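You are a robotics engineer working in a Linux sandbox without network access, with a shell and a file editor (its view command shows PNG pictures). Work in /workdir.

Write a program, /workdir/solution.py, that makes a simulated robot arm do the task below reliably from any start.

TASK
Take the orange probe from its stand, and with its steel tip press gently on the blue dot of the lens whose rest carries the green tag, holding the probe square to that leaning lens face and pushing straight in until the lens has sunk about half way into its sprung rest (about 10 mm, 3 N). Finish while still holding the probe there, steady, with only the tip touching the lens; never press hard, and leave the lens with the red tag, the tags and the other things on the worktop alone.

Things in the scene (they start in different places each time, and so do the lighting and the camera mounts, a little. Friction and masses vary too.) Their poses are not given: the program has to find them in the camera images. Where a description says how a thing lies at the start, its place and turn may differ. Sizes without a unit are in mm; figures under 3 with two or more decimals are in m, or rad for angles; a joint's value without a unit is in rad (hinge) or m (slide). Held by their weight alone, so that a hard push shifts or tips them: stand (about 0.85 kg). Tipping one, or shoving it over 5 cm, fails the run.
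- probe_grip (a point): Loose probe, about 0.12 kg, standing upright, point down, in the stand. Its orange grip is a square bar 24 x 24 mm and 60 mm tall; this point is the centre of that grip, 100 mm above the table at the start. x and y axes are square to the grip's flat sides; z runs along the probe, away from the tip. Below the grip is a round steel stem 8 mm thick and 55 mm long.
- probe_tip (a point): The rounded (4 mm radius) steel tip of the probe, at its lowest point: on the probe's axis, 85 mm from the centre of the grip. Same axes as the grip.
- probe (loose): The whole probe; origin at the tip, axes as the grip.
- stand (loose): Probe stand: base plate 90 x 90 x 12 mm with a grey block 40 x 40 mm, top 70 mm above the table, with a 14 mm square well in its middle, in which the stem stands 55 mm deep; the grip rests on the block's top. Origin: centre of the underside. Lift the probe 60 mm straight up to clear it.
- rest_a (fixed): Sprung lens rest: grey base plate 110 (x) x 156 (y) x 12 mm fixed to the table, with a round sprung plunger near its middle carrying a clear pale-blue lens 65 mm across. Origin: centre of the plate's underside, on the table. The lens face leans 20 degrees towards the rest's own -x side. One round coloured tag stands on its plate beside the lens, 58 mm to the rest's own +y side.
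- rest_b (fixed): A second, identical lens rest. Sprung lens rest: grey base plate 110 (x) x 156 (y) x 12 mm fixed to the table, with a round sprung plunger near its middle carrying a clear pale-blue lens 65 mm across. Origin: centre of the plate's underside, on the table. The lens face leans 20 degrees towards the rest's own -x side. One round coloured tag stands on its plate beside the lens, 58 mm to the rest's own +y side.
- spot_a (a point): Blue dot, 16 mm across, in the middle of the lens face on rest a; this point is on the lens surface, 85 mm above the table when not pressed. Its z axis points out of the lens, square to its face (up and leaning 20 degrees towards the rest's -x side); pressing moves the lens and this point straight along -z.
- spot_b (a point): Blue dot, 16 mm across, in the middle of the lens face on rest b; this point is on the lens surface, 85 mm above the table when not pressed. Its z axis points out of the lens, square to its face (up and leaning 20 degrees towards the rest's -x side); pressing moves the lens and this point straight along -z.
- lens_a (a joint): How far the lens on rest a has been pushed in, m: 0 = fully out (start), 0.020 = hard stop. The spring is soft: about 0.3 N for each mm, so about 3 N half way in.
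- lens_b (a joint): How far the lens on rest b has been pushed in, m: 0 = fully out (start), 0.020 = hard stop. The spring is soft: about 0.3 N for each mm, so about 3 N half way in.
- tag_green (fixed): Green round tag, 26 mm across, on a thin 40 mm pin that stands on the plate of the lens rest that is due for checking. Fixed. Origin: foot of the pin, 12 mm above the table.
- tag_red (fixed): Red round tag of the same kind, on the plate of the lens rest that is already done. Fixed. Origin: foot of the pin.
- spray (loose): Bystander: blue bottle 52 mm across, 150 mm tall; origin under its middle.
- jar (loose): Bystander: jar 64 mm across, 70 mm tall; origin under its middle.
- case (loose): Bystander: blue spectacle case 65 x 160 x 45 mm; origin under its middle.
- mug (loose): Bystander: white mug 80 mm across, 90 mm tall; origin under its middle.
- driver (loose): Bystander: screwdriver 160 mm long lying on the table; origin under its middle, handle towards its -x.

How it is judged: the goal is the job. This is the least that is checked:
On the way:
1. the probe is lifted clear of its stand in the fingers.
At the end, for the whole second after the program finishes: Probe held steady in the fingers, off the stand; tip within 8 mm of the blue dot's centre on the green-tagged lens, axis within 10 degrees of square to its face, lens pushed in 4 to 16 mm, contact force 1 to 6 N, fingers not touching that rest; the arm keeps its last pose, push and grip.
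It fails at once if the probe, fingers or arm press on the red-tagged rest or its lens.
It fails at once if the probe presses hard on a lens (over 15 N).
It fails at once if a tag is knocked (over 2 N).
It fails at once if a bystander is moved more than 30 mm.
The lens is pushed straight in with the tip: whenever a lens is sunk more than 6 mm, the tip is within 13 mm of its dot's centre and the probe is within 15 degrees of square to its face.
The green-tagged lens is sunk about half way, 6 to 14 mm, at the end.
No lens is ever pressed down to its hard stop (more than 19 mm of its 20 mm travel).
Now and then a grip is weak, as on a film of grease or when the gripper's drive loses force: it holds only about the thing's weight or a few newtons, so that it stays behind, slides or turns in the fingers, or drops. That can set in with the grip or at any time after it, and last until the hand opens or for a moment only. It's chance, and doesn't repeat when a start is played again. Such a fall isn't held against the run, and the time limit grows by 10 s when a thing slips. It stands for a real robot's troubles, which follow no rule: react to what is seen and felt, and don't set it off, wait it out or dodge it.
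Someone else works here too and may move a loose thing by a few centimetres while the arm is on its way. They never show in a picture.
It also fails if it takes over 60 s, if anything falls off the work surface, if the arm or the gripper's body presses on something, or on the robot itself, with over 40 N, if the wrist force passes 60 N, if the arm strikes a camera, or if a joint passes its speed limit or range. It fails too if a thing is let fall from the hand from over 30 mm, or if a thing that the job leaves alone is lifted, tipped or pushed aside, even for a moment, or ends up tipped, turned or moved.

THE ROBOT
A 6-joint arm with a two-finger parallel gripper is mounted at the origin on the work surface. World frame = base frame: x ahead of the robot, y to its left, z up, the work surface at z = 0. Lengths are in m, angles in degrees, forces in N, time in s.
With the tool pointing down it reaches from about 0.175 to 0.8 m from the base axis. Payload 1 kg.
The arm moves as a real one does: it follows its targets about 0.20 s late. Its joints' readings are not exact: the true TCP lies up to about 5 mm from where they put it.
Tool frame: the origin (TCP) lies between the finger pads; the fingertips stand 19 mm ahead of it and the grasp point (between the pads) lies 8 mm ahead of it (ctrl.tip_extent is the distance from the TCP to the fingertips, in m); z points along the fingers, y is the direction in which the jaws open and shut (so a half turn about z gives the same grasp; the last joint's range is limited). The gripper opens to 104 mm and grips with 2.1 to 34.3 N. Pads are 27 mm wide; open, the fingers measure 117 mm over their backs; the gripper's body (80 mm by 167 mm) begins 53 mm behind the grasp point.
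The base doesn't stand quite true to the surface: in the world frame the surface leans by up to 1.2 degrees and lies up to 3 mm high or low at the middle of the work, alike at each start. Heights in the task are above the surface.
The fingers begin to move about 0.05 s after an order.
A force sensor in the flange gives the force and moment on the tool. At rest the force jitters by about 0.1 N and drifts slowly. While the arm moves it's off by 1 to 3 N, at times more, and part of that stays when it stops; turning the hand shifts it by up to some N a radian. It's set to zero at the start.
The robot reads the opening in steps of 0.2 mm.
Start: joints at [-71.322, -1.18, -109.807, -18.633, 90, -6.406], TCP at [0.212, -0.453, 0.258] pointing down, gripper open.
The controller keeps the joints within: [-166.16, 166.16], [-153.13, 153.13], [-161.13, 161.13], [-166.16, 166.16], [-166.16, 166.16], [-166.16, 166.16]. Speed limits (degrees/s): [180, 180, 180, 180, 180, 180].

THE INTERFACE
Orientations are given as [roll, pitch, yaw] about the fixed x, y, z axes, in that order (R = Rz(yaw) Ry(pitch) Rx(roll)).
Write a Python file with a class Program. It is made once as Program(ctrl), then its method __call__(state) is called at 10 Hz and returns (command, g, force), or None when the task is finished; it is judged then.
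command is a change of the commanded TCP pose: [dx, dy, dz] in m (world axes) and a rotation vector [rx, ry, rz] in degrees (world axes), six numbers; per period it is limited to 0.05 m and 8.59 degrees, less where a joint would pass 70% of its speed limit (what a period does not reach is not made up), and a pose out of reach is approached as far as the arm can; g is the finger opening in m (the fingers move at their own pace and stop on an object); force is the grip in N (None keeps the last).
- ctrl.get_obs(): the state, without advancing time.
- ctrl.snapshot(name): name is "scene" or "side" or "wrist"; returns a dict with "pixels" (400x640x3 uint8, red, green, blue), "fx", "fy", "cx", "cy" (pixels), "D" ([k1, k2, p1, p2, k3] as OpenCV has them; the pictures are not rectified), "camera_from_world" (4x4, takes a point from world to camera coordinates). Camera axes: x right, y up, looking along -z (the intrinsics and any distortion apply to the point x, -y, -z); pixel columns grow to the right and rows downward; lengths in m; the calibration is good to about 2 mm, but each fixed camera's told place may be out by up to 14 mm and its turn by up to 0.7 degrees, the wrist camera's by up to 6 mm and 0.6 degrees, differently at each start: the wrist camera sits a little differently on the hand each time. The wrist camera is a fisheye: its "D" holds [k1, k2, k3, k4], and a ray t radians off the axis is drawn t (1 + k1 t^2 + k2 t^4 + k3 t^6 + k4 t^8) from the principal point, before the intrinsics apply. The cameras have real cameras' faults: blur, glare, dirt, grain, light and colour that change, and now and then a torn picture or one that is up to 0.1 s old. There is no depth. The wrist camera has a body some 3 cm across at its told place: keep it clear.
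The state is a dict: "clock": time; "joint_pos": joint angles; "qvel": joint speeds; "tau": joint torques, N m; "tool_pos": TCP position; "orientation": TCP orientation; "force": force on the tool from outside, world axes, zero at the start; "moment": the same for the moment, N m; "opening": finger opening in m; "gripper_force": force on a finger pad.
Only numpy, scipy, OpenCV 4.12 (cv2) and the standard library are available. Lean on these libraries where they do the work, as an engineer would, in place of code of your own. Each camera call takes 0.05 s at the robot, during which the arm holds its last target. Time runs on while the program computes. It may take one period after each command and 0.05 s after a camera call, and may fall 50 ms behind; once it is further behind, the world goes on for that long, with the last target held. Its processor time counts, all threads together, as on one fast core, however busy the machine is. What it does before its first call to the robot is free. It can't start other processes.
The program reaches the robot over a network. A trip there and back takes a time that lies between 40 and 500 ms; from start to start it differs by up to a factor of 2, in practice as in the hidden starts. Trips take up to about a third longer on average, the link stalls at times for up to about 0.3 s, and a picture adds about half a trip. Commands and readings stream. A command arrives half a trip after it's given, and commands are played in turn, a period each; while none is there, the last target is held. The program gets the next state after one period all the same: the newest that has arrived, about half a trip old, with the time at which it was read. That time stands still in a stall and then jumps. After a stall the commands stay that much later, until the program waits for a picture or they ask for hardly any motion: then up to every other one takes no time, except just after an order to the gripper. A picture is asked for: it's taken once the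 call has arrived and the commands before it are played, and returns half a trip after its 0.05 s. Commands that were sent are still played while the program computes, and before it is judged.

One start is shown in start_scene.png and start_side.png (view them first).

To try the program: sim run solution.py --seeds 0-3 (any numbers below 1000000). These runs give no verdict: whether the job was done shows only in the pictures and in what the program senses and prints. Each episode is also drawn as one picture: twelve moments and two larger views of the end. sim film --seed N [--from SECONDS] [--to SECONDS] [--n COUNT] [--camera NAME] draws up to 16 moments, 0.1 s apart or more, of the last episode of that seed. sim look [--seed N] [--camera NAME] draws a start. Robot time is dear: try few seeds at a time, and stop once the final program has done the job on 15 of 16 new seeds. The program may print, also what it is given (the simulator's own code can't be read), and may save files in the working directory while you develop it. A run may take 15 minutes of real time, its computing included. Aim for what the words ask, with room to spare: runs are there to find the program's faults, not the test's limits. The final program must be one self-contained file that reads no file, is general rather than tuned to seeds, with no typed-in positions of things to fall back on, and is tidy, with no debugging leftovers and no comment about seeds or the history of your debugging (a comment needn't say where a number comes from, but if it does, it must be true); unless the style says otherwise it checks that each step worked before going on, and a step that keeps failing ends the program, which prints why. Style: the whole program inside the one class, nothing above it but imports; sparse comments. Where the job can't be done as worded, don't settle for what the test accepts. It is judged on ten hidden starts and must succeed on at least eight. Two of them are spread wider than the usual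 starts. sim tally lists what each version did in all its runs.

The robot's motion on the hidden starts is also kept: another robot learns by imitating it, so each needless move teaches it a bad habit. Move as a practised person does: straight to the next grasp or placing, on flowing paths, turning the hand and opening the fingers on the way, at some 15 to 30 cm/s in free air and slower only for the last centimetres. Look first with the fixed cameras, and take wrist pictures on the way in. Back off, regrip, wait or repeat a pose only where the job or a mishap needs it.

View /workdir/start_scene.png

View /workdir/start_side.png

```bash
cd /workdir; ls -la; sim --help; sim run --help; sim look --help; sim film --help; nproc; python3 -c "import cv2,scipy,numpy;print(cv2.__version__,scipy.__version__,numpy.__version__)"; python3 -c "import matplotlib"
```

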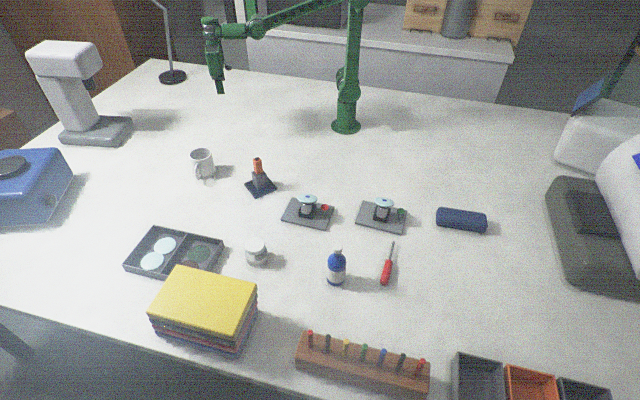

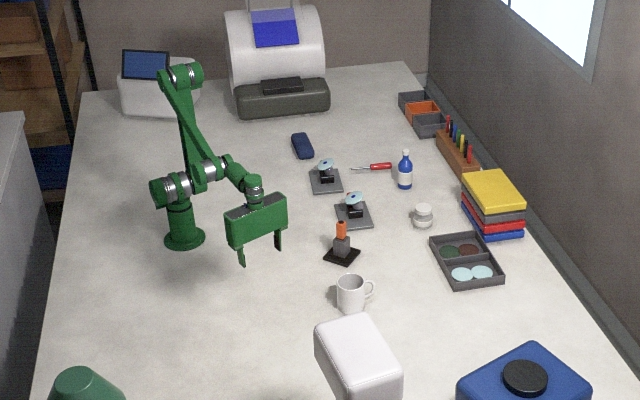

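```text
total 944
drwxr-xr-x  3 agent agent   4096 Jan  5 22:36 .
drwxr-xr-x 23 root  root    4096 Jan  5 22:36 ..
drwxr-xr-x  2 agent agent   4096 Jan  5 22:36 pics
-rw-r--r--  1 agent agent 544710 Jan  1  1970 start_scene.png
-rw-r--r--  1 agent agent 405871 Jan  1  1970 start_side.png
usage: sim [-h] {run,look,film,tally} ...

positional arguments:
  {run,look,film,tally}

options:
  -h, --help            show this help message and exit
usage: sim run [-h] [--seeds SEEDS] [--film] program

positional arguments:
  program

options:
  -h, --help     show this help message and exit
  --seeds SEEDS
  --film
usage: sim look [-h] [--seed SEED] [--camera CAMERA]

options:
  -h, --help       show this help message and exit
  --seed SEED
  --camera CAMERA
usage: sim film [-h] [--seed SEED] [--from START] [--to STOP] [--n N]
                [--camera CAMERA]

options:
  -h, --help       show this help message and exit
  --seed SEED
  --from START
  --to STOP
  --n N
  --camera CAMERA
4
4.12.0 1.16.1 2.3.5
Traceback (most recent call last):
  File "<string>", line 1, in <module>
    import matplotlib
ModuleNotFoundError: No module named 'matplotlib'
```

```bash
cd /workdir; for s in 1 2; do sim look --seed $s; done; sim look --seed 1 --camera wrist; ls pics; sim tally
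```

```text
picture: /workdir/pics/look_1.png
picture: /workdir/pics/look_2.png
picture: /workdir/pics/look_3.png
look_1.png
look_2.png
look_3.png
no runs yet
```

View /workdir/pics/look_1.png

View /workdir/pics/look_2.png

View /workdir/pics/look_3.png

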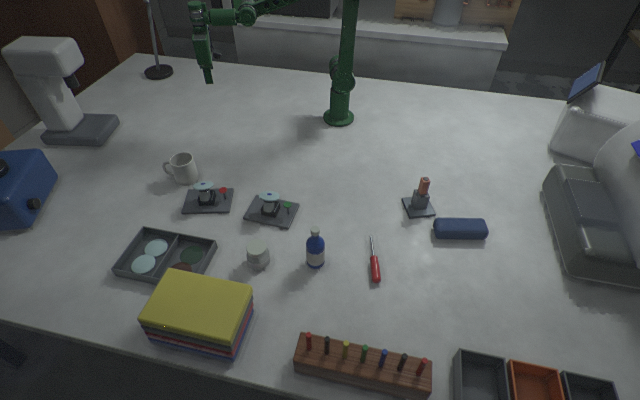

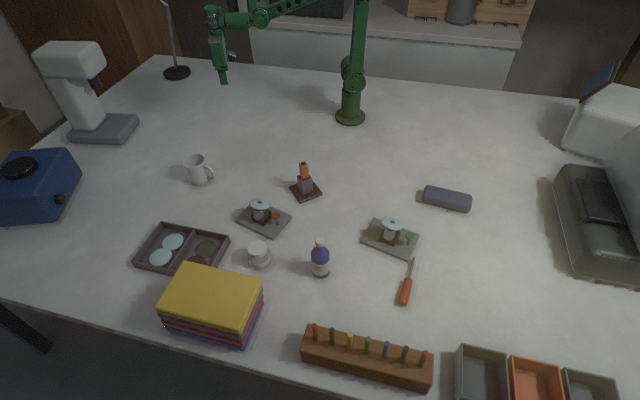

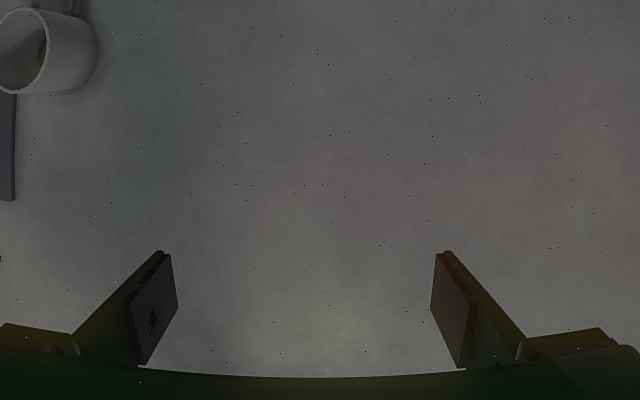

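```bash
cd /workdir; mkdir -p data; cat > grab.py <<'E'
import pickle, time, numpy as np, glob
class Program:
    def __init__(s, ctrl):
        s.c=ctrl
    def __call__(s, st):
        d={'st':st}; ts=[st['clock']]
        for n in ('scene','side','wrist'):
            d[n]=s.c.snapshot(n); ts.append(s.c.get_obs()['clock'])
        tag='%08x'%(int(d['scene']['pixels'].astype(np.int64).sum()))
        pickle.dump(d,open('data/start_%s.pkl'%tag,'wb'))
        print(tag,np.round(ts,3), s.c.tip_extent)
        return None
E
time sim run grab.py --seeds 0-11; ls data pics
```

```text
seed 0: ran (2.43 s)
  peaks (forces smoothed over 0.04 s; joint_speed as a share of its limit): {'wrist_N': 0.28, 'joint_speed': 0.0}
  printed:
    046dd56c [0.    0.25  0.633 1.017] 0.019
seed 1: ran (2.5 s)
  peaks (forces smoothed over 0.04 s; joint_speed as a share of its limit): {'wrist_N': 0.28, 'joint_speed': 0.0}
  printed:
    0461de34 [0.    0.267 0.708 1.058] 0.019
seed 2: ran (2.38 s)
  peaks (forces smoothed over 0.04 s; joint_speed as a share of its limit): {'wrist_N': 0.28, 'joint_speed': 0.0}
  printed:
    045b5fe2 [0.    0.283 0.625 0.983] 0.019
seed 3: ran (2.58 s)
  peaks (forces smoothed over 0.04 s; joint_speed as a share of its limit): {'wrist_N': 0.28, 'joint_speed': 0.0}
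  printed:
    0488dece [0.    0.292 0.742 1.158] 0.019
seed 4: ran (2.87 s)
  peaks (forces smoothed over 0.04 s; joint_speed as a share of its limit): {'wrist_N': 0.28, 'joint_speed': 0.0}
  printed:
    04cf6bb3 [0.    0.4   0.917 1.425] 0.019
seed 5: ran (2.74 s)
  peaks (forces smoothed over 0.04 s; joint_speed as a share of its limit): {'wrist_N': 0.28, 'joint_speed': 0.0}
  printed:
    0429c3cb [0.    0.45  0.875 1.3  ] 0.019
seed 6: ran (2.48 s)
  peaks (forces smoothed over 0.04 s; joint_speed as a share of its limit): {'wrist_N': 0.28, 'joint_speed': 0.0}
  printed:
    0452bcfd [0.    0.292 0.658 0.95 ] 0.019
seed 7: ran (2.87 s)
  peaks (forces smoothed over 0.04 s; joint_speed as a share of its limit): {'wrist_N': 0.28, 'joint_speed': 0.0}
  printed:
    04459a2b [0.    0.367 0.917 1.425] 0.019
seed 8: ran (3.11 s)
  peaks (forces smoothed over 0.04 s; joint_speed as a share of its limit): {'wrist_N': 0.28, 'joint_speed': 0.0}
  printed:
    04ec3ede [0.    0.45  1.092 1.617] 0.019
seed 9: ran (2.91 s)
  peaks (forces smoothed over 0.04 s; joint_speed as a share of its limit): {'wrist_N': 0.28, 'joint_speed': 0.0}
  printed:
    045ed532 [0.    0.392 0.933 1.433] 0.019
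seed 10: ran (3.0 s)
  peaks (forces smoothed over 0.04 s; joint_speed as a share of its limit): {'wrist_N': 0.28, 'joint_speed': 0.0}
  printed:
    04259111 [0.    0.383 0.908 1.492] 0.019
seed 11: ran (2.79 s)
  peaks (forces smoothed over 0.04 s; joint_speed as a share of its limit): {'wrist_N': 0.28, 'joint_speed': 0.0}
  printed:
    04068e3d [0.    0.358 0.875 1.358] 0.019
12 run
data:
start_04068e3d.pkl
start_04259111.pkl
start_0429c3cb.pkl
start_04459a2b.pkl
start_0452bcfd.pkl
start_045b5fe2.pkl
start_045ed532.pkl
start_0461de34.pkl
start_046dd56c.pkl
start_0488dece.pkl
start_04cf6bb3.pkl
start_04ec3ede.pkl

pics:
look_1.png
look_2.png
look_3.png

real	0m12.818s
user	0m0.029s
sys	0m0.000s
```

```bash
cd /workdir; i=0; for t in 046dd56c 0461de34 045b5fe2 0488dece 04cf6bb3 0429c3cb 0452bcfd 04459a2b 04ec3ede 045ed532 04259111 04068e3d; do mv data/start_$t.pkl data/s$i.pkl; i=$((i+1)); done
cat > v1.py <<'E'
import pickle,numpy as np,cv2
from scipy.spatial.transform import Rotation as Ro
np.set_printoptions(precision=4,suppress=True,linewidth=160)
A=[];B=[]
for i in range(12):
    d=pickle.load(open(f'data/s{i}.pkl','rb'))
    if i<3:
        print(d['st'])
        for n in('scene','side','wrist'):
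            c=d[n];print(n,{k:v for k,v in c.items() if k not in('pixels','camera_from_world')});T=np.linalg.inv(c['camera_from_world']);print(T)
        H=np.eye(4);H[:3,:3]=Ro.from_euler('xyz',d['st']['orientation'],degrees=True).as_matrix();H[:3,3]=d['st']['tool_pos']
        print(np.linalg.inv(H)@T)
    A.append(cv2.resize(d['scene']['pixels'][140:290,160:500],None,fx=2,fy=2,interpolation=cv2.INTER_CUBIC))
    B.append(cv2.resize(d['side']['pixels'][110:320,250:450],None,fx=2,fy=2,interpolation=cv2.INTER_CUBIC))
cv2.imwrite('a.png',np.vstack([np.hstack(A[i:i+3]) for i in range(0,12,3)])[...,::-1])
cv2.imwrite('b.png',np.vstack([np.hstack(B[i:i+4]) for i in range(0,12,4)])[...,::-1])
E
python3 v1.py
```

View /workdir/a.png

View /workdir/b.png

```text
{'clock': 0.0, 'joint_pos': array([ -71.1982,   -1.0982, -110.0261,  -18.3381,   90.1019,   -6.4022]), 'qvel': array([ 0.0534, -0.1016,  0.1022, -0.5694, -0.1168, -0.0077]), 'tau': array([-0.1409, -8.2336,  9.1686, -1.8689, -0.038 ,  0.0114]), 'tool_pos': array([ 0.2126, -0.4504,  0.2541]), 'orientation': array([-179.833 ,    0.5748,  -64.7957]), 'force': array([0., 0., 0.]), 'moment': array([-0.0001, -0.001 ,  0.0006]), 'gripper_force': 0.0, 'opening': 0.103819}
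scene {'fx': 366.35, 'fy': 366.46, 'cx': 321.98, 'cy': 193.03, 'D': array([-0.0326,  0.0369, -0.0002, -0.0002, -0.0128])}
[[-0.2545 -0.6916  0.6759  1.3331]
 [ 0.9666 -0.2028  0.1565  0.2278]
 [ 0.0288  0.6932  0.7202  0.9315]
 [ 0.      0.      0.      1.    ]]
side {'fx': 760.6, 'fy': 760.6, 'cx': 347.9, 'cy': 188.9, 'D': array([0.0874, 0.    , 0.    , 0.    , 0.    ])}
[[ 0.9808  0.0966 -0.1692  0.116 ]
 [-0.1948  0.5013 -0.843  -2.1081]
 [ 0.0034  0.8599  0.5105  1.3798]
 [ 0.      0.      0.      1.    ]]
wrist {'fx': 419.3, 'fy': 419.0, 'cx': 319.5, 'cy': 199.5, 'D': array([-0.012,  0.   ,  0.   ,  0.   ])}
[[-0.9045  0.4096  0.1187  0.2414]
 [-0.4264 -0.8673 -0.2569 -0.5192]
 [-0.0023 -0.283   0.9591  0.3809]
 [ 0.      0.      0.      1.    ]]
[[ 0.0007  0.9619  0.2734  0.0733]
 [ 1.     -0.0005 -0.0008  0.0028]
 [-0.0006  0.2734 -0.9619 -0.1275]
 [ 0.      0.      0.      1.    ]]
{'clock': 0.0, 'joint_pos': array([ -71.1981,   -1.0981, -110.0263,  -18.3382,   90.1019,   -6.4019]), 'qvel': array([-0.0096, -0.0571,  0.1156, -0.5353,  0.0585,  0.0717]), 'tau': array([-0.1346, -8.2715,  9.1829, -1.8646, -0.006 ,  0.0268]), 'tool_pos': array([ 0.2126, -0.4504,  0.2541]), 'orientation': array([-179.8329,    0.575 ,  -64.7959]), 'force': array([0., 0., 0.]), 'moment': array([0.0115, 0.0076, 0.0043]), 'gripper_force': 0.0, 'opening': 0.103819}
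scene {'fx': 366.35, 'fy': 366.46, 'cx': 321.98, 'cy': 193.03, 'D': array([-0.0326,  0.0369, -0.0002, -0.0002, -0.0128])}
[[-0.224  -0.6904  0.6879  1.3396]
 [ 0.9742 -0.1779  0.1387  0.2096]
 [ 0.0266  0.7013  0.7124  0.8851]
 [ 0.      0.      0.      1.    ]]
side {'fx': 760.6, 'fy': 760.6, 'cx': 347.9, 'cy': 188.9, 'D': array([0.0874, 0.    , 0.    , 0.    , 0.    ])}
[[ 0.9757  0.134  -0.1734  0.1158]
 [-0.2177  0.5032 -0.8363 -2.0949]
 [-0.0249  0.8537  0.5202  1.3954]
 [ 0.      0.      0.      1.    ]]
wrist {'fx': 419.3, 'fy': 419.0, 'cx': 319.5, 'cy': 199.5, 'D': array([-0.012,  0.   ,  0.   ,  0.   ])}
[[-0.9045  0.4096  0.1187  0.2414]
 [-0.4264 -0.8673 -0.257  -0.5191]
 [-0.0023 -0.2831  0.9591  0.3808]
 [ 0.      0.      0.      1.    ]]
[[ 0.0007  0.9619  0.2734  0.0732]
 [ 1.     -0.0005 -0.0008  0.0028]
 [-0.0006  0.2734 -0.9619 -0.1275]
 [ 0.      0.      0.      1.    ]]
{'clock': 0.0, 'joint_pos': array([ -71.198 ,   -1.0981, -110.0262,  -18.3381,   90.1018,   -6.4019]), 'qvel': array([-0.021 , -0.114 ,  0.2514, -0.4986,  0.0144, -0.0747]), 'tau': array([-0.1408, -8.2971,  9.1674, -1.8695, -0.0354, -0.021 ]), 'tool_pos': array([ 0.2126, -0.4504,  0.2541]), 'orientation': array([-179.833 ,    0.575 ,  -64.7958]), 'force': array([0., 0., 0.]), 'moment': array([-0.0002,  0.0017,  0.0013]), 'gripper_force': 0.0, 'opening': 0.103819}
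scene {'fx': 366.35, 'fy': 366.46, 'cx': 321.98, 'cy': 193.03, 'D': array([-0.0326,  0.0369, -0.0002, -0.0002, -0.0128])}
[[-0.2568 -0.6915  0.6752  1.3499]
 [ 0.9664 -0.1882  0.1749  0.2408]
 [ 0.0061  0.6975  0.7166  0.9096]
 [ 0.      0.      0.      1.    ]]
side {'fx': 760.6, 'fy': 760.6, 'cx': 347.9, 'cy': 188.9, 'D': array([0.0874, 0.    , 0.    , 0.    , 0.    ])}
[[ 0.9791  0.0914 -0.1815  0.1141]
 [-0.2025  0.514  -0.8335 -2.0864]
 [ 0.0171  0.8529  0.5218  1.4187]
 [ 0.      0.      0.      1.    ]]
wrist {'fx': 419.3, 'fy': 419.0, 'cx': 319.5, 'cy': 199.5, 'D': array([-0.012,  0.   ,  0.   ,  0.   ])}
[[-0.9045  0.4096  0.1187  0.2414]
 [-0.4264 -0.8672 -0.257  -0.5191]
 [-0.0023 -0.2831  0.9591  0.3808]
 [ 0.      0.      0.      1.    ]]
[[ 0.0007  0.9619  0.2735  0.0732]
 [ 1.     -0.0005 -0.0008  0.0028]
 [-0.0006  0.2735 -0.9619 -0.1275]
 [ 0.      0.      0.      1.    ]]
```

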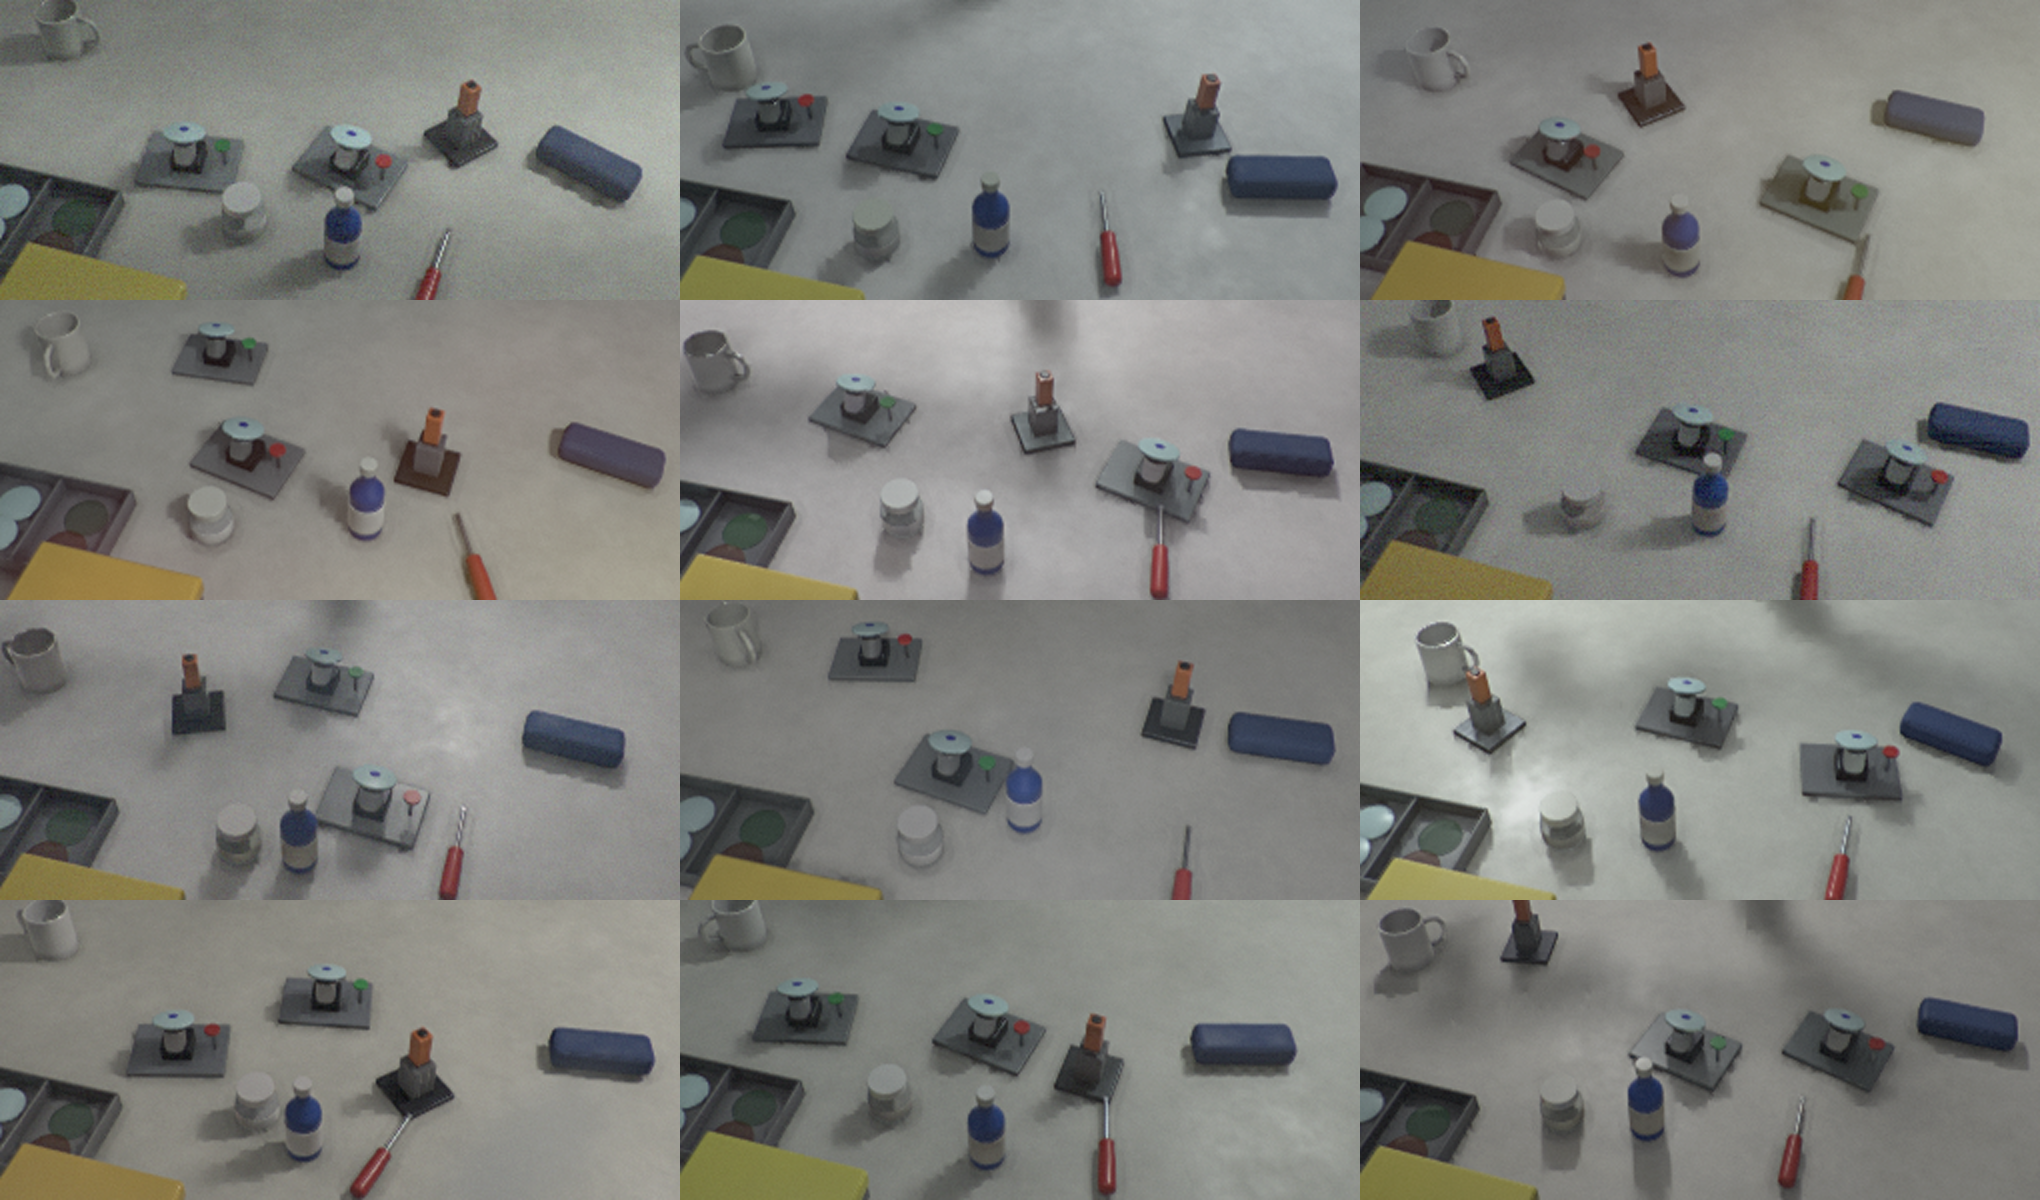

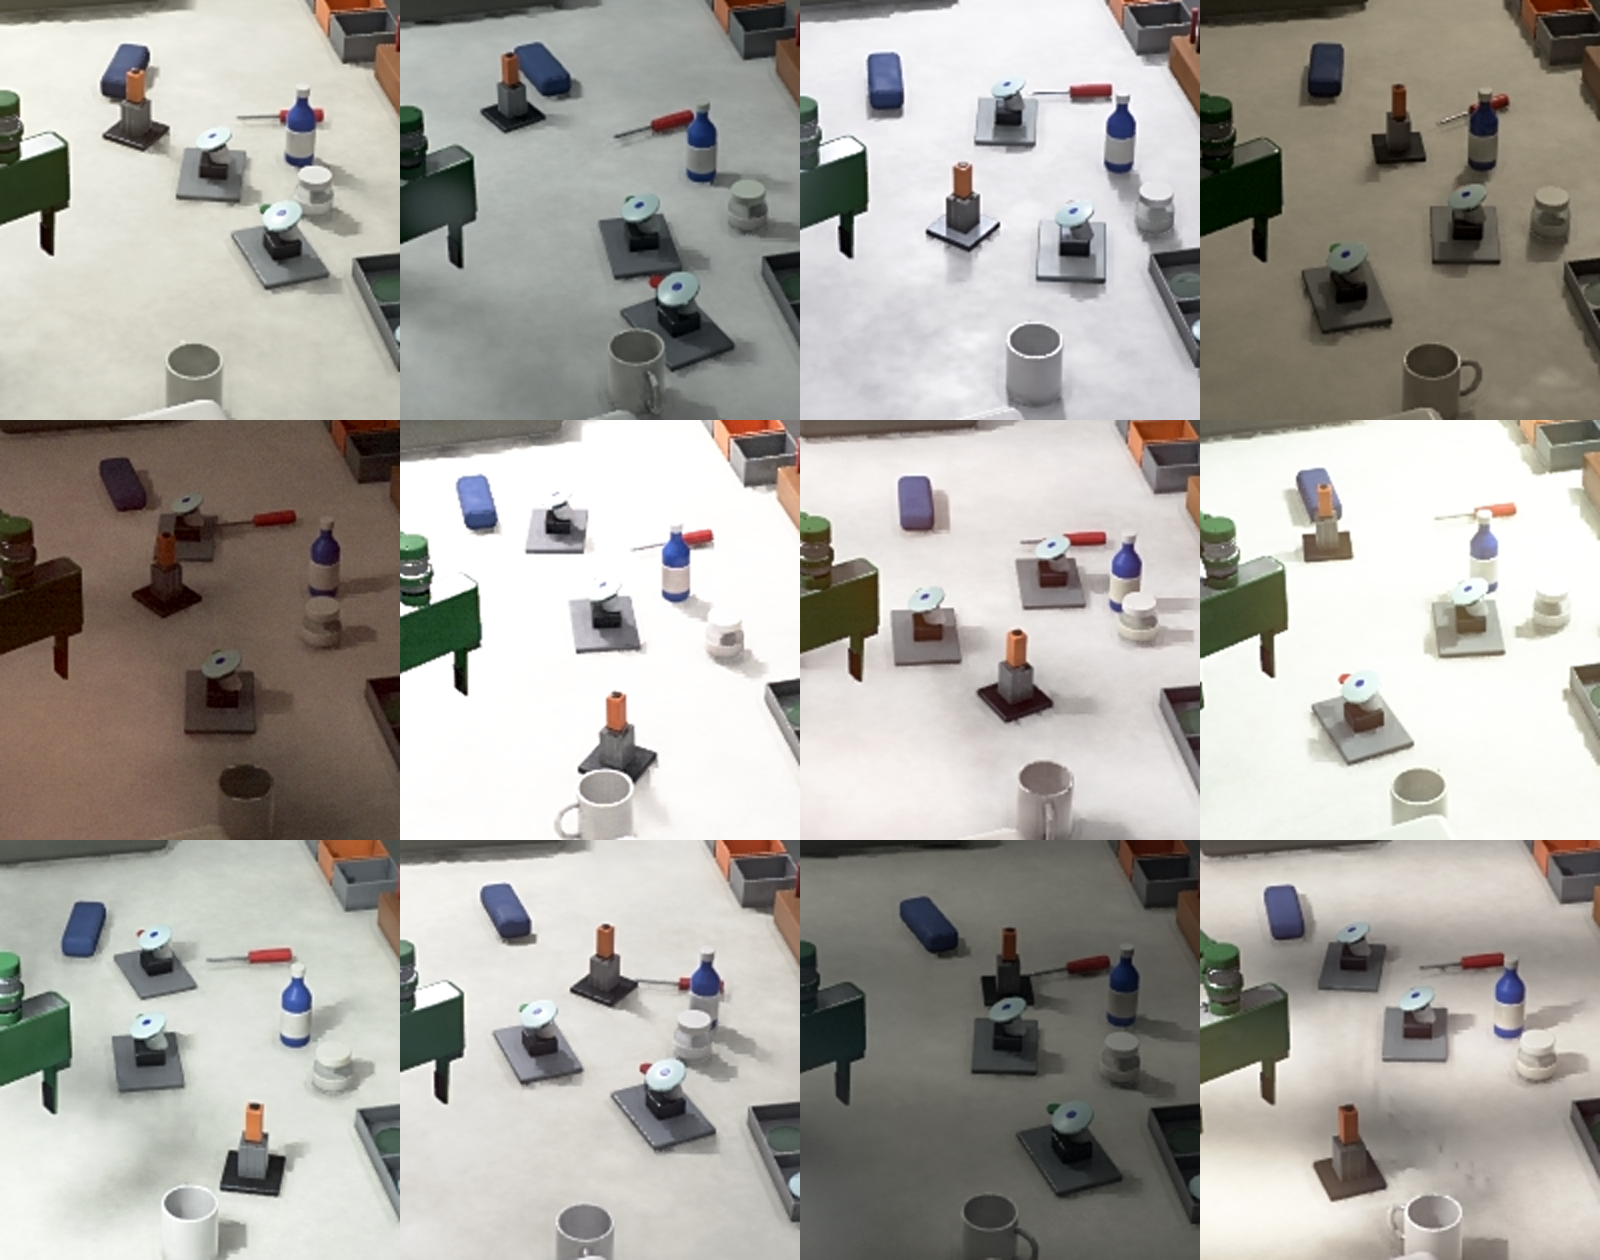

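```bash
cd /workdir; cat > p0.py <<'E'
import cv2
import numpy as np
from scipy.spatial.transform import Rotation


class Program:
    @staticmethod
    def project(cam, points):
        T = cam["camera_from_world"]
        p = (np.asarray(points, float) @ T[:3, :3].T + T[:3, 3]) * [1, -1, -1]
        x, y = (p[..., i] / np.maximum(p[..., 2], 1e-3) for i in (0, 1))
        r2 = x * x + y * y + 1e-12
        D = cam["D"]
        if len(D) == 4:
            t = np.arctan(np.sqrt(r2))
            k = t * np.polyval([*D[::-1], 1], t * t) / np.sqrt(r2)
        else:
            k = np.polyval([D[4], D[1], D[0], 1], r2)
        return np.stack([cam["fx"] * x * k + cam["cx"], cam["fy"] * y * k + cam["cy"]], -1)

    @staticmethod
    def sample(image, uv):
        return cv2.remap(image, uv.astype(np.float32), None, cv2.INTER_LINEAR, borderMode=cv2.BORDER_REPLICATE)

    @staticmethod
    def rz(yaw):
        c, s = np.cos(yaw), np.sin(yaw)
        return np.array([[c, -s, 0], [s, c, 0], [0, 0, 1]])

    def survey(self, cam):
        step = 0.003
        px = cam["pixels"]
        table = cv2.medianBlur(cv2.resize(px, None, fx=0.25, fy=0.25, interpolation=cv2.INTER_AREA), 25)
        table = cv2.resize(cv2.blur(table.astype(np.float32), (5, 5)), px.shape[1::-1])
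        image = cv2.GaussianBlur(px.astype(np.float32), (0, 0), 0.6) / (table + 1)
        xs, ys = np.arange(0.08, 0.85, step), np.arange(-0.6, 0.6, step)
        grid = np.stack(np.meshgrid(xs, ys, indexing="ij"), -1)

        def level(z):
            uv = self.project(cam, np.dstack([grid, np.full(grid.shape[:2], z)]))
            return self.sample(image, uv)

        def blob(a, inner, outer):
            return cv2.GaussianBlur(a, (0, 0), inner / step) - cv2.GaussianBlur(a, (0, 0), outer / step)

        def peaks(score, n):
            top = (score == cv2.dilate(score, np.ones((21, 21)))) & (score > 0)
            order = np.argsort(-score[top])[:n]
            return zip(grid[top][order], score[top][order])

        grey = image.mean(2)

        def plate(xy, half, yaws):
            t = np.linspace(-0.85, 0.85, 7)
            one = np.ones(7)
            rim = np.concatenate([np.c_[s * one, t] for s in (1, -1)] + [np.c_[t, s * one] for s in (1, -1)])
            pts = rim * half + np.array([0.005, -0.005])[:, None, None] * np.trunc(rim)
            d = np.arange(-0.012, 0.0121, 0.003)
            shifts = np.stack(np.meshgrid(d, d), -1).reshape(-1, 1, 1, 2)
            world = np.array([xy + shifts + pts @ self.rz(a)[:2, :2].T for a in yaws])
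            world = np.concatenate([world, np.full(world.shape[:-1] + (1,), 0.008)], -1)
            v = self.sample(grey, self.project(cam, world).reshape(len(yaws), -1, 2)).reshape(world.shape[:-1])
            contrast = np.clip((v[:, :, 0] - v[:, :, 1]) / 0.3, -1, 1).mean(-1).max(1)
            return yaws[contrast.argmax()], contrast.max()

        orange = blob(level(0.105) @ np.float32([1, -0.2, -0.8]), 0.010, 0.03)
        probes = []
        for xy, s in peaks(orange, 8):
            yaw, c = plate(xy, (0.045, 0.045), np.radians(np.arange(-45, 45, 5)))
            probes.append((min(s / 0.15, 1) * c, xy, yaw, s, c))
        face = level(0.085)
        dot = blob(face @ np.float32([-0.6, -0.9, 1]), 0.004, 0.010)
        glass = blob(face @ np.float32([-1, 0.7, 0.5]), 0.014, 0.04)
        tags = blob(level(0.053) @ np.float32([-0.8, 1, -0.2]), 0.006, 0.02)
        rests = []
        for xy, s in peaks(np.sqrt(np.maximum(dot, 0) * np.maximum(glass, 0)), 5):
            yaw, c = plate(xy, (0.055, 0.078), np.radians(np.arange(-90, 90, 5)))
            tints = []
            for a in (yaw, yaw + np.pi):
                near = tags[np.linalg.norm(grid - xy - 0.058 * self.rz(a)[:2, 1], axis=-1) < 0.014]
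                tints.append(near[np.abs(near).argmax()] if near.size else 0)
            rests.append((min(s / 0.06, 1) * c, xy, yaw, s, c, tints))
        return sorted(probes, key=lambda p: -p[0]), sorted(rests, key=lambda p: -p[0])
E
cat > t0.py <<'E'
import pickle,numpy as np,time,sys
from p0 import *
np.set_printoptions(precision=3,suppress=True,linewidth=200)
P=Program()
for n in ('scene','side'):
  for i in range(12):
    d=pickle.load(open(f'data/s{i}.pkl','rb'))
    t=time.process_time();p,r=P.survey(d[n]);t=time.process_time()-t
    print(n,i,'%.2f'%t)
    print('  P',*[np.r_[a[0],a[1],np.degrees(a[2]),a[3],a[4]] for a in p[:2]])
    print('  R',*[np.r_[a[0],a[1],np.degrees(a[2]),a[3],a[4],a[5]] for a in r[:3]])
E
python3 t0.py
```

```text
scene 0 0.30
  P [  0.652   0.461   0.264 -45.      0.18    0.652] [  0.209   0.824   0.258 -35.      0.186   0.209]
  R [ 0.622  0.647 -0.153 10.     0.164  0.622  0.195 -0.022] [  0.502   0.581   0.099 -15.      0.195   0.502  -0.314  -0.018] [  0.285   0.737   0.141 -90.      0.114   0.285  -0.01    0.017]
scene 1 0.18
  P [ 0.444  0.494  0.351 10.     0.109  0.613] [ 0.422  0.461  0.354 25.     0.109  0.582]
  R [ 0.926  0.62  -0.318 15.     0.127  0.926 -0.305 -0.013] [ 0.864  0.611 -0.102  0.     0.141  0.864  0.172 -0.013] [  0.292   0.749   0.093 -80.      0.081   0.292  -0.004   0.01 ]
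scene 2 0.18
  P [ 0.817  0.497 -0.042 40.     0.253  0.817] [  0.135   0.848   0.327 -30.      0.217   0.135]
  R [  0.645   0.662  -0.135 -15.      0.148   0.645  -0.213   0.022] [  0.63    0.632   0.267 -15.      0.128   0.63    0.131  -0.004] [  0.255   0.788   0.108 -15.      0.064   0.255   0.001  -0.014]
scene 3 0.18
  P [ 0.827  0.587  0.204 -5.     0.243  0.827] [ 0.116  0.848  0.303 40.     0.249  0.116]
  R [ 0.725  0.434 -0.201  5.     0.117  0.725  0.235 -0.016] [  0.631   0.647  -0.078 -10.      0.163   0.631  -0.274  -0.025] [  0.252   0.716   0.147 -25.      0.114   0.252   0.004  -0.03 ]
scene 4 0.18
  P [ 0.519  0.497  0.114 30.     0.115  0.677] [0.396 0.605 0.357 5.    0.187 0.396]
  R [  0.613   0.518  -0.207 -10.      0.114   0.613   0.116   0.021] [  0.52    0.545   0.306 -15.      0.14    0.52   -0.226  -0.006] [ 0.299  0.848 -0.309  0.     0.054  0.332  0.022  0.029]
scene 5 0.17
  P [  0.888   0.497  -0.333 -40.      0.228   0.888] [0.247 0.602 0.417 0.    0.222 0.247]
  R [  0.86    0.539   0.372 -15.      0.145   0.86   -0.26    0.016] [ 0.791  0.56   0.039 -5.     0.139  0.791  0.218 -0.026] [  0.261   0.848  -0.318 -90.      0.048   0.325   0.     -0.014]
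scene 6 0.18
  P [ 0.698  0.572 -0.165 25.     0.133  0.785] [  0.217   0.71    0.21  -20.      0.113   0.288]
  R [ 0.693  0.434  0.018 -5.     0.078  0.693  0.103 -0.008] [ 0.446  0.668  0.153 -5.     0.135  0.446 -0.138 -0.008] [  0.265   0.494   0.501 -85.      0.048   0.333  -0.008  -0.008]
scene 7 0.18
  P [ 0.845  0.446  0.294 -5.     0.253  0.845] [ 0.144  0.818  0.321 15.     0.193  0.144]
  R [ 0.66   0.413 -0.24  10.     0.101  0.66  -0.3   -0.009] [  0.529   0.635  -0.027 -10.      0.125   0.529   0.186  -0.01 ] [ 0.218  0.848 -0.297  0.     0.045  0.289  0.013  0.022]
scene 8 0.18
  P [  0.671   0.596  -0.306 -20.      0.157   0.671] [ 0.392  0.587  0.345 35.     0.235  0.392]
  R [ 0.83   0.548  0.294 10.     0.158  0.83  -0.304 -0.006] [ 0.733  0.491  0.012 -5.     0.117  0.733  0.189 -0.012] [ 0.161  0.461  0.381 40.     0.06   0.161 -0.006  0.023]
scene 9 0.18
  P [ 0.826  0.602  0.21  40.     0.199  0.826] [  0.175   0.848   0.183 -15.      0.166   0.175]
  R [ 0.841  0.635 -0.168 15.     0.155  0.841 -0.252 -0.009] [ 0.766  0.464  0.03  10.     0.131  0.766  0.23  -0.009] [  0.313   0.746   0.09  -20.      0.117   0.313   0.03    0.005]
scene 10 0.18
  P [ 0.763  0.611  0.204 -5.     0.143  0.802] [ 0.17   0.818  0.255 40.     0.18   0.17 ]
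  R [ 0.865  0.629 -0.267 15.     0.148  0.865  0.187 -0.01 ] [  0.742   0.584   0.033 -10.      0.158   0.742  -0.263  -0.014] [  0.399   0.848  -0.297 -90.      0.061   0.399   0.      0.008]
scene 11 0.18
  P [ 0.647  0.386 -0.315 10.     0.126  0.771] [  0.226   0.548   0.333 -45.      0.173   0.226]
  R [  0.741   0.485   0.282 -15.      0.132   0.741  -0.221  -0.004] [  0.451   0.56    0.042 -10.      0.13    0.451   0.148  -0.01 ] [  0.341   0.707   0.042 -70.      0.083   0.341  -0.004  -0.01 ]
side 0 0.19
  P [ 0.521  0.488  0.297 40.     0.243  0.521] [  0.262   0.779   0.108 -10.      0.185   0.262]
  R [ 0.745  0.644 -0.159 10.     0.119  0.745  0.081  0.007] [  0.601   0.587   0.099 -20.      0.1     0.601   0.024  -0.012] [  0.309   0.779  -0.522 -10.      0.064   0.309   0.025  -0.001]
side 1 0.18
  P [ 0.649  0.464  0.354 20.     0.287  0.649] [  0.296   0.71    0.072 -15.      0.295   0.296]
  R [ 0.803  0.587 -0.144 -5.     0.149  0.803  0.051  0.003] [  0.678   0.848  -0.294 -90.      0.07    0.678   0.      0.012] [ 0.603  0.587 -0.366 15.     0.195  0.603 -0.252  0.004]
side 2 0.19
  P [ 0.654  0.5   -0.063 40.     0.157  0.654] [  0.44    0.506  -0.027 -45.      0.158   0.44 ]
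  R [  0.519   0.65    0.297 -15.      0.08    0.519   0.015  -0.005] [  0.495   0.665  -0.135 -15.      0.105   0.495   0.02   -0.007] [ 0.34   0.815 -0.492 -5.     0.062  0.34   0.03   0.001]
side 3 0.19
  P [0.609 0.593 0.177 0.    0.175 0.609] [ 0.298  0.758  0.12  -5.     0.218  0.298]
  R [ 0.823  0.422 -0.252  5.     0.147  0.823  0.078 -0.007] [  0.721   0.638  -0.126 -10.      0.141   0.721   0.036  -0.01 ] [  0.349   0.797  -0.543 -15.      0.067   0.349   0.034   0.002]
side 4 0.18
  P [ 0.784  0.479  0.117 30.     0.264  0.784] [ 0.354  0.848 -0.339 -5.     0.172  0.354]
  R [  0.734   0.512  -0.207 -10.      0.184   0.734  -0.055  -0.056] [  0.552   0.548   0.321 -15.      0.154   0.552   0.06   -0.039] [ 0.541  0.848 -0.258  0.     0.119  0.541 -0.028  0.041]
side 5 0.18
  P [  0.608   0.491  -0.306 -35.      0.229   0.608] [ 0.145  0.809 -0.393  0.     0.081  0.269]
  R [  0.674   0.848  -0.24  -90.      0.058   0.696   0.     -0.005] [ 0.396  0.848 -0.453 85.     0.061  0.396  0.017  0.   ] [ 0.254  0.413  0.522 -5.     0.073  0.254  0.007  0.005]
side 6 0.18
  P [ 0.641  0.554 -0.153 20.     0.238  0.641] [  0.249   0.752   0.153 -15.      0.266   0.249]
  R [ 0.767  0.437  0.027 -5.     0.105  0.767 -0.028 -0.033] [ 0.697  0.683  0.171 -5.     0.139  0.697  0.025 -0.033] [ 0.417  0.38  -0.018 85.     0.062  0.417 -0.021 -0.032]
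side 7 0.18
  P [  0.56    0.437   0.27  -10.      0.165   0.56 ] [0.559 0.446 0.33  0.    0.191 0.559]
  R [ 0.701  0.401 -0.252 10.     0.093  0.701 -0.131 -0.029] [  0.664   0.623  -0.03  -10.      0.077   0.664   0.013  -0.02 ] [  0.195   0.782  -0.507 -10.      0.05    0.234  -0.017   0.005]
side 8 0.18
  P [  0.796   0.56   -0.375 -15.      0.277   0.796] [ 0.205  0.716  0.111 10.     0.283  0.205]
  R [ 0.791  0.464 -0.027 -5.     0.15   0.791  0.034 -0.003] [ 0.769  0.527  0.261 10.     0.138  0.769 -0.07  -0.002] [ 0.35   0.212  0.216 50.     0.088  0.35  -0.134 -0.046]
side 9 0.18
  P [  0.584   0.584   0.207 -40.      0.167   0.584] [  0.509   0.593   0.258 -45.      0.179   0.509]
  R [ 0.691  0.44   0.045 10.     0.083  0.691  0.064 -0.007] [ 0.688  0.611 -0.168 15.     0.095  0.688 -0.15  -0.003] [  0.302   0.776  -0.501 -10.      0.07    0.302   0.023  -0.001]
side 10 0.18
  P [0.721 0.614 0.273 0.    0.175 0.721] [  0.606   0.602   0.216 -10.      0.169   0.606]
  R [ 0.761  0.608 -0.258 10.     0.188  0.761  0.118  0.005] [  0.709   0.572   0.063 -10.      0.17    0.709   0.043  -0.006] [  0.301   0.791  -0.483 -10.      0.073   0.301   0.031  -0.002]
side 11 0.18
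  P [ 0.773  0.386 -0.285 10.     0.173  0.773] [ 0.156  0.812 -0.393  0.     0.094  0.247]
  R [  0.745   0.557   0.072 -10.      0.148   0.745   0.025  -0.037] [  0.673   0.488   0.324 -15.      0.111   0.673   0.042  -0.015] [  0.211   0.71    0.081 -65.      0.128   0.211  -0.02    0.004]
```

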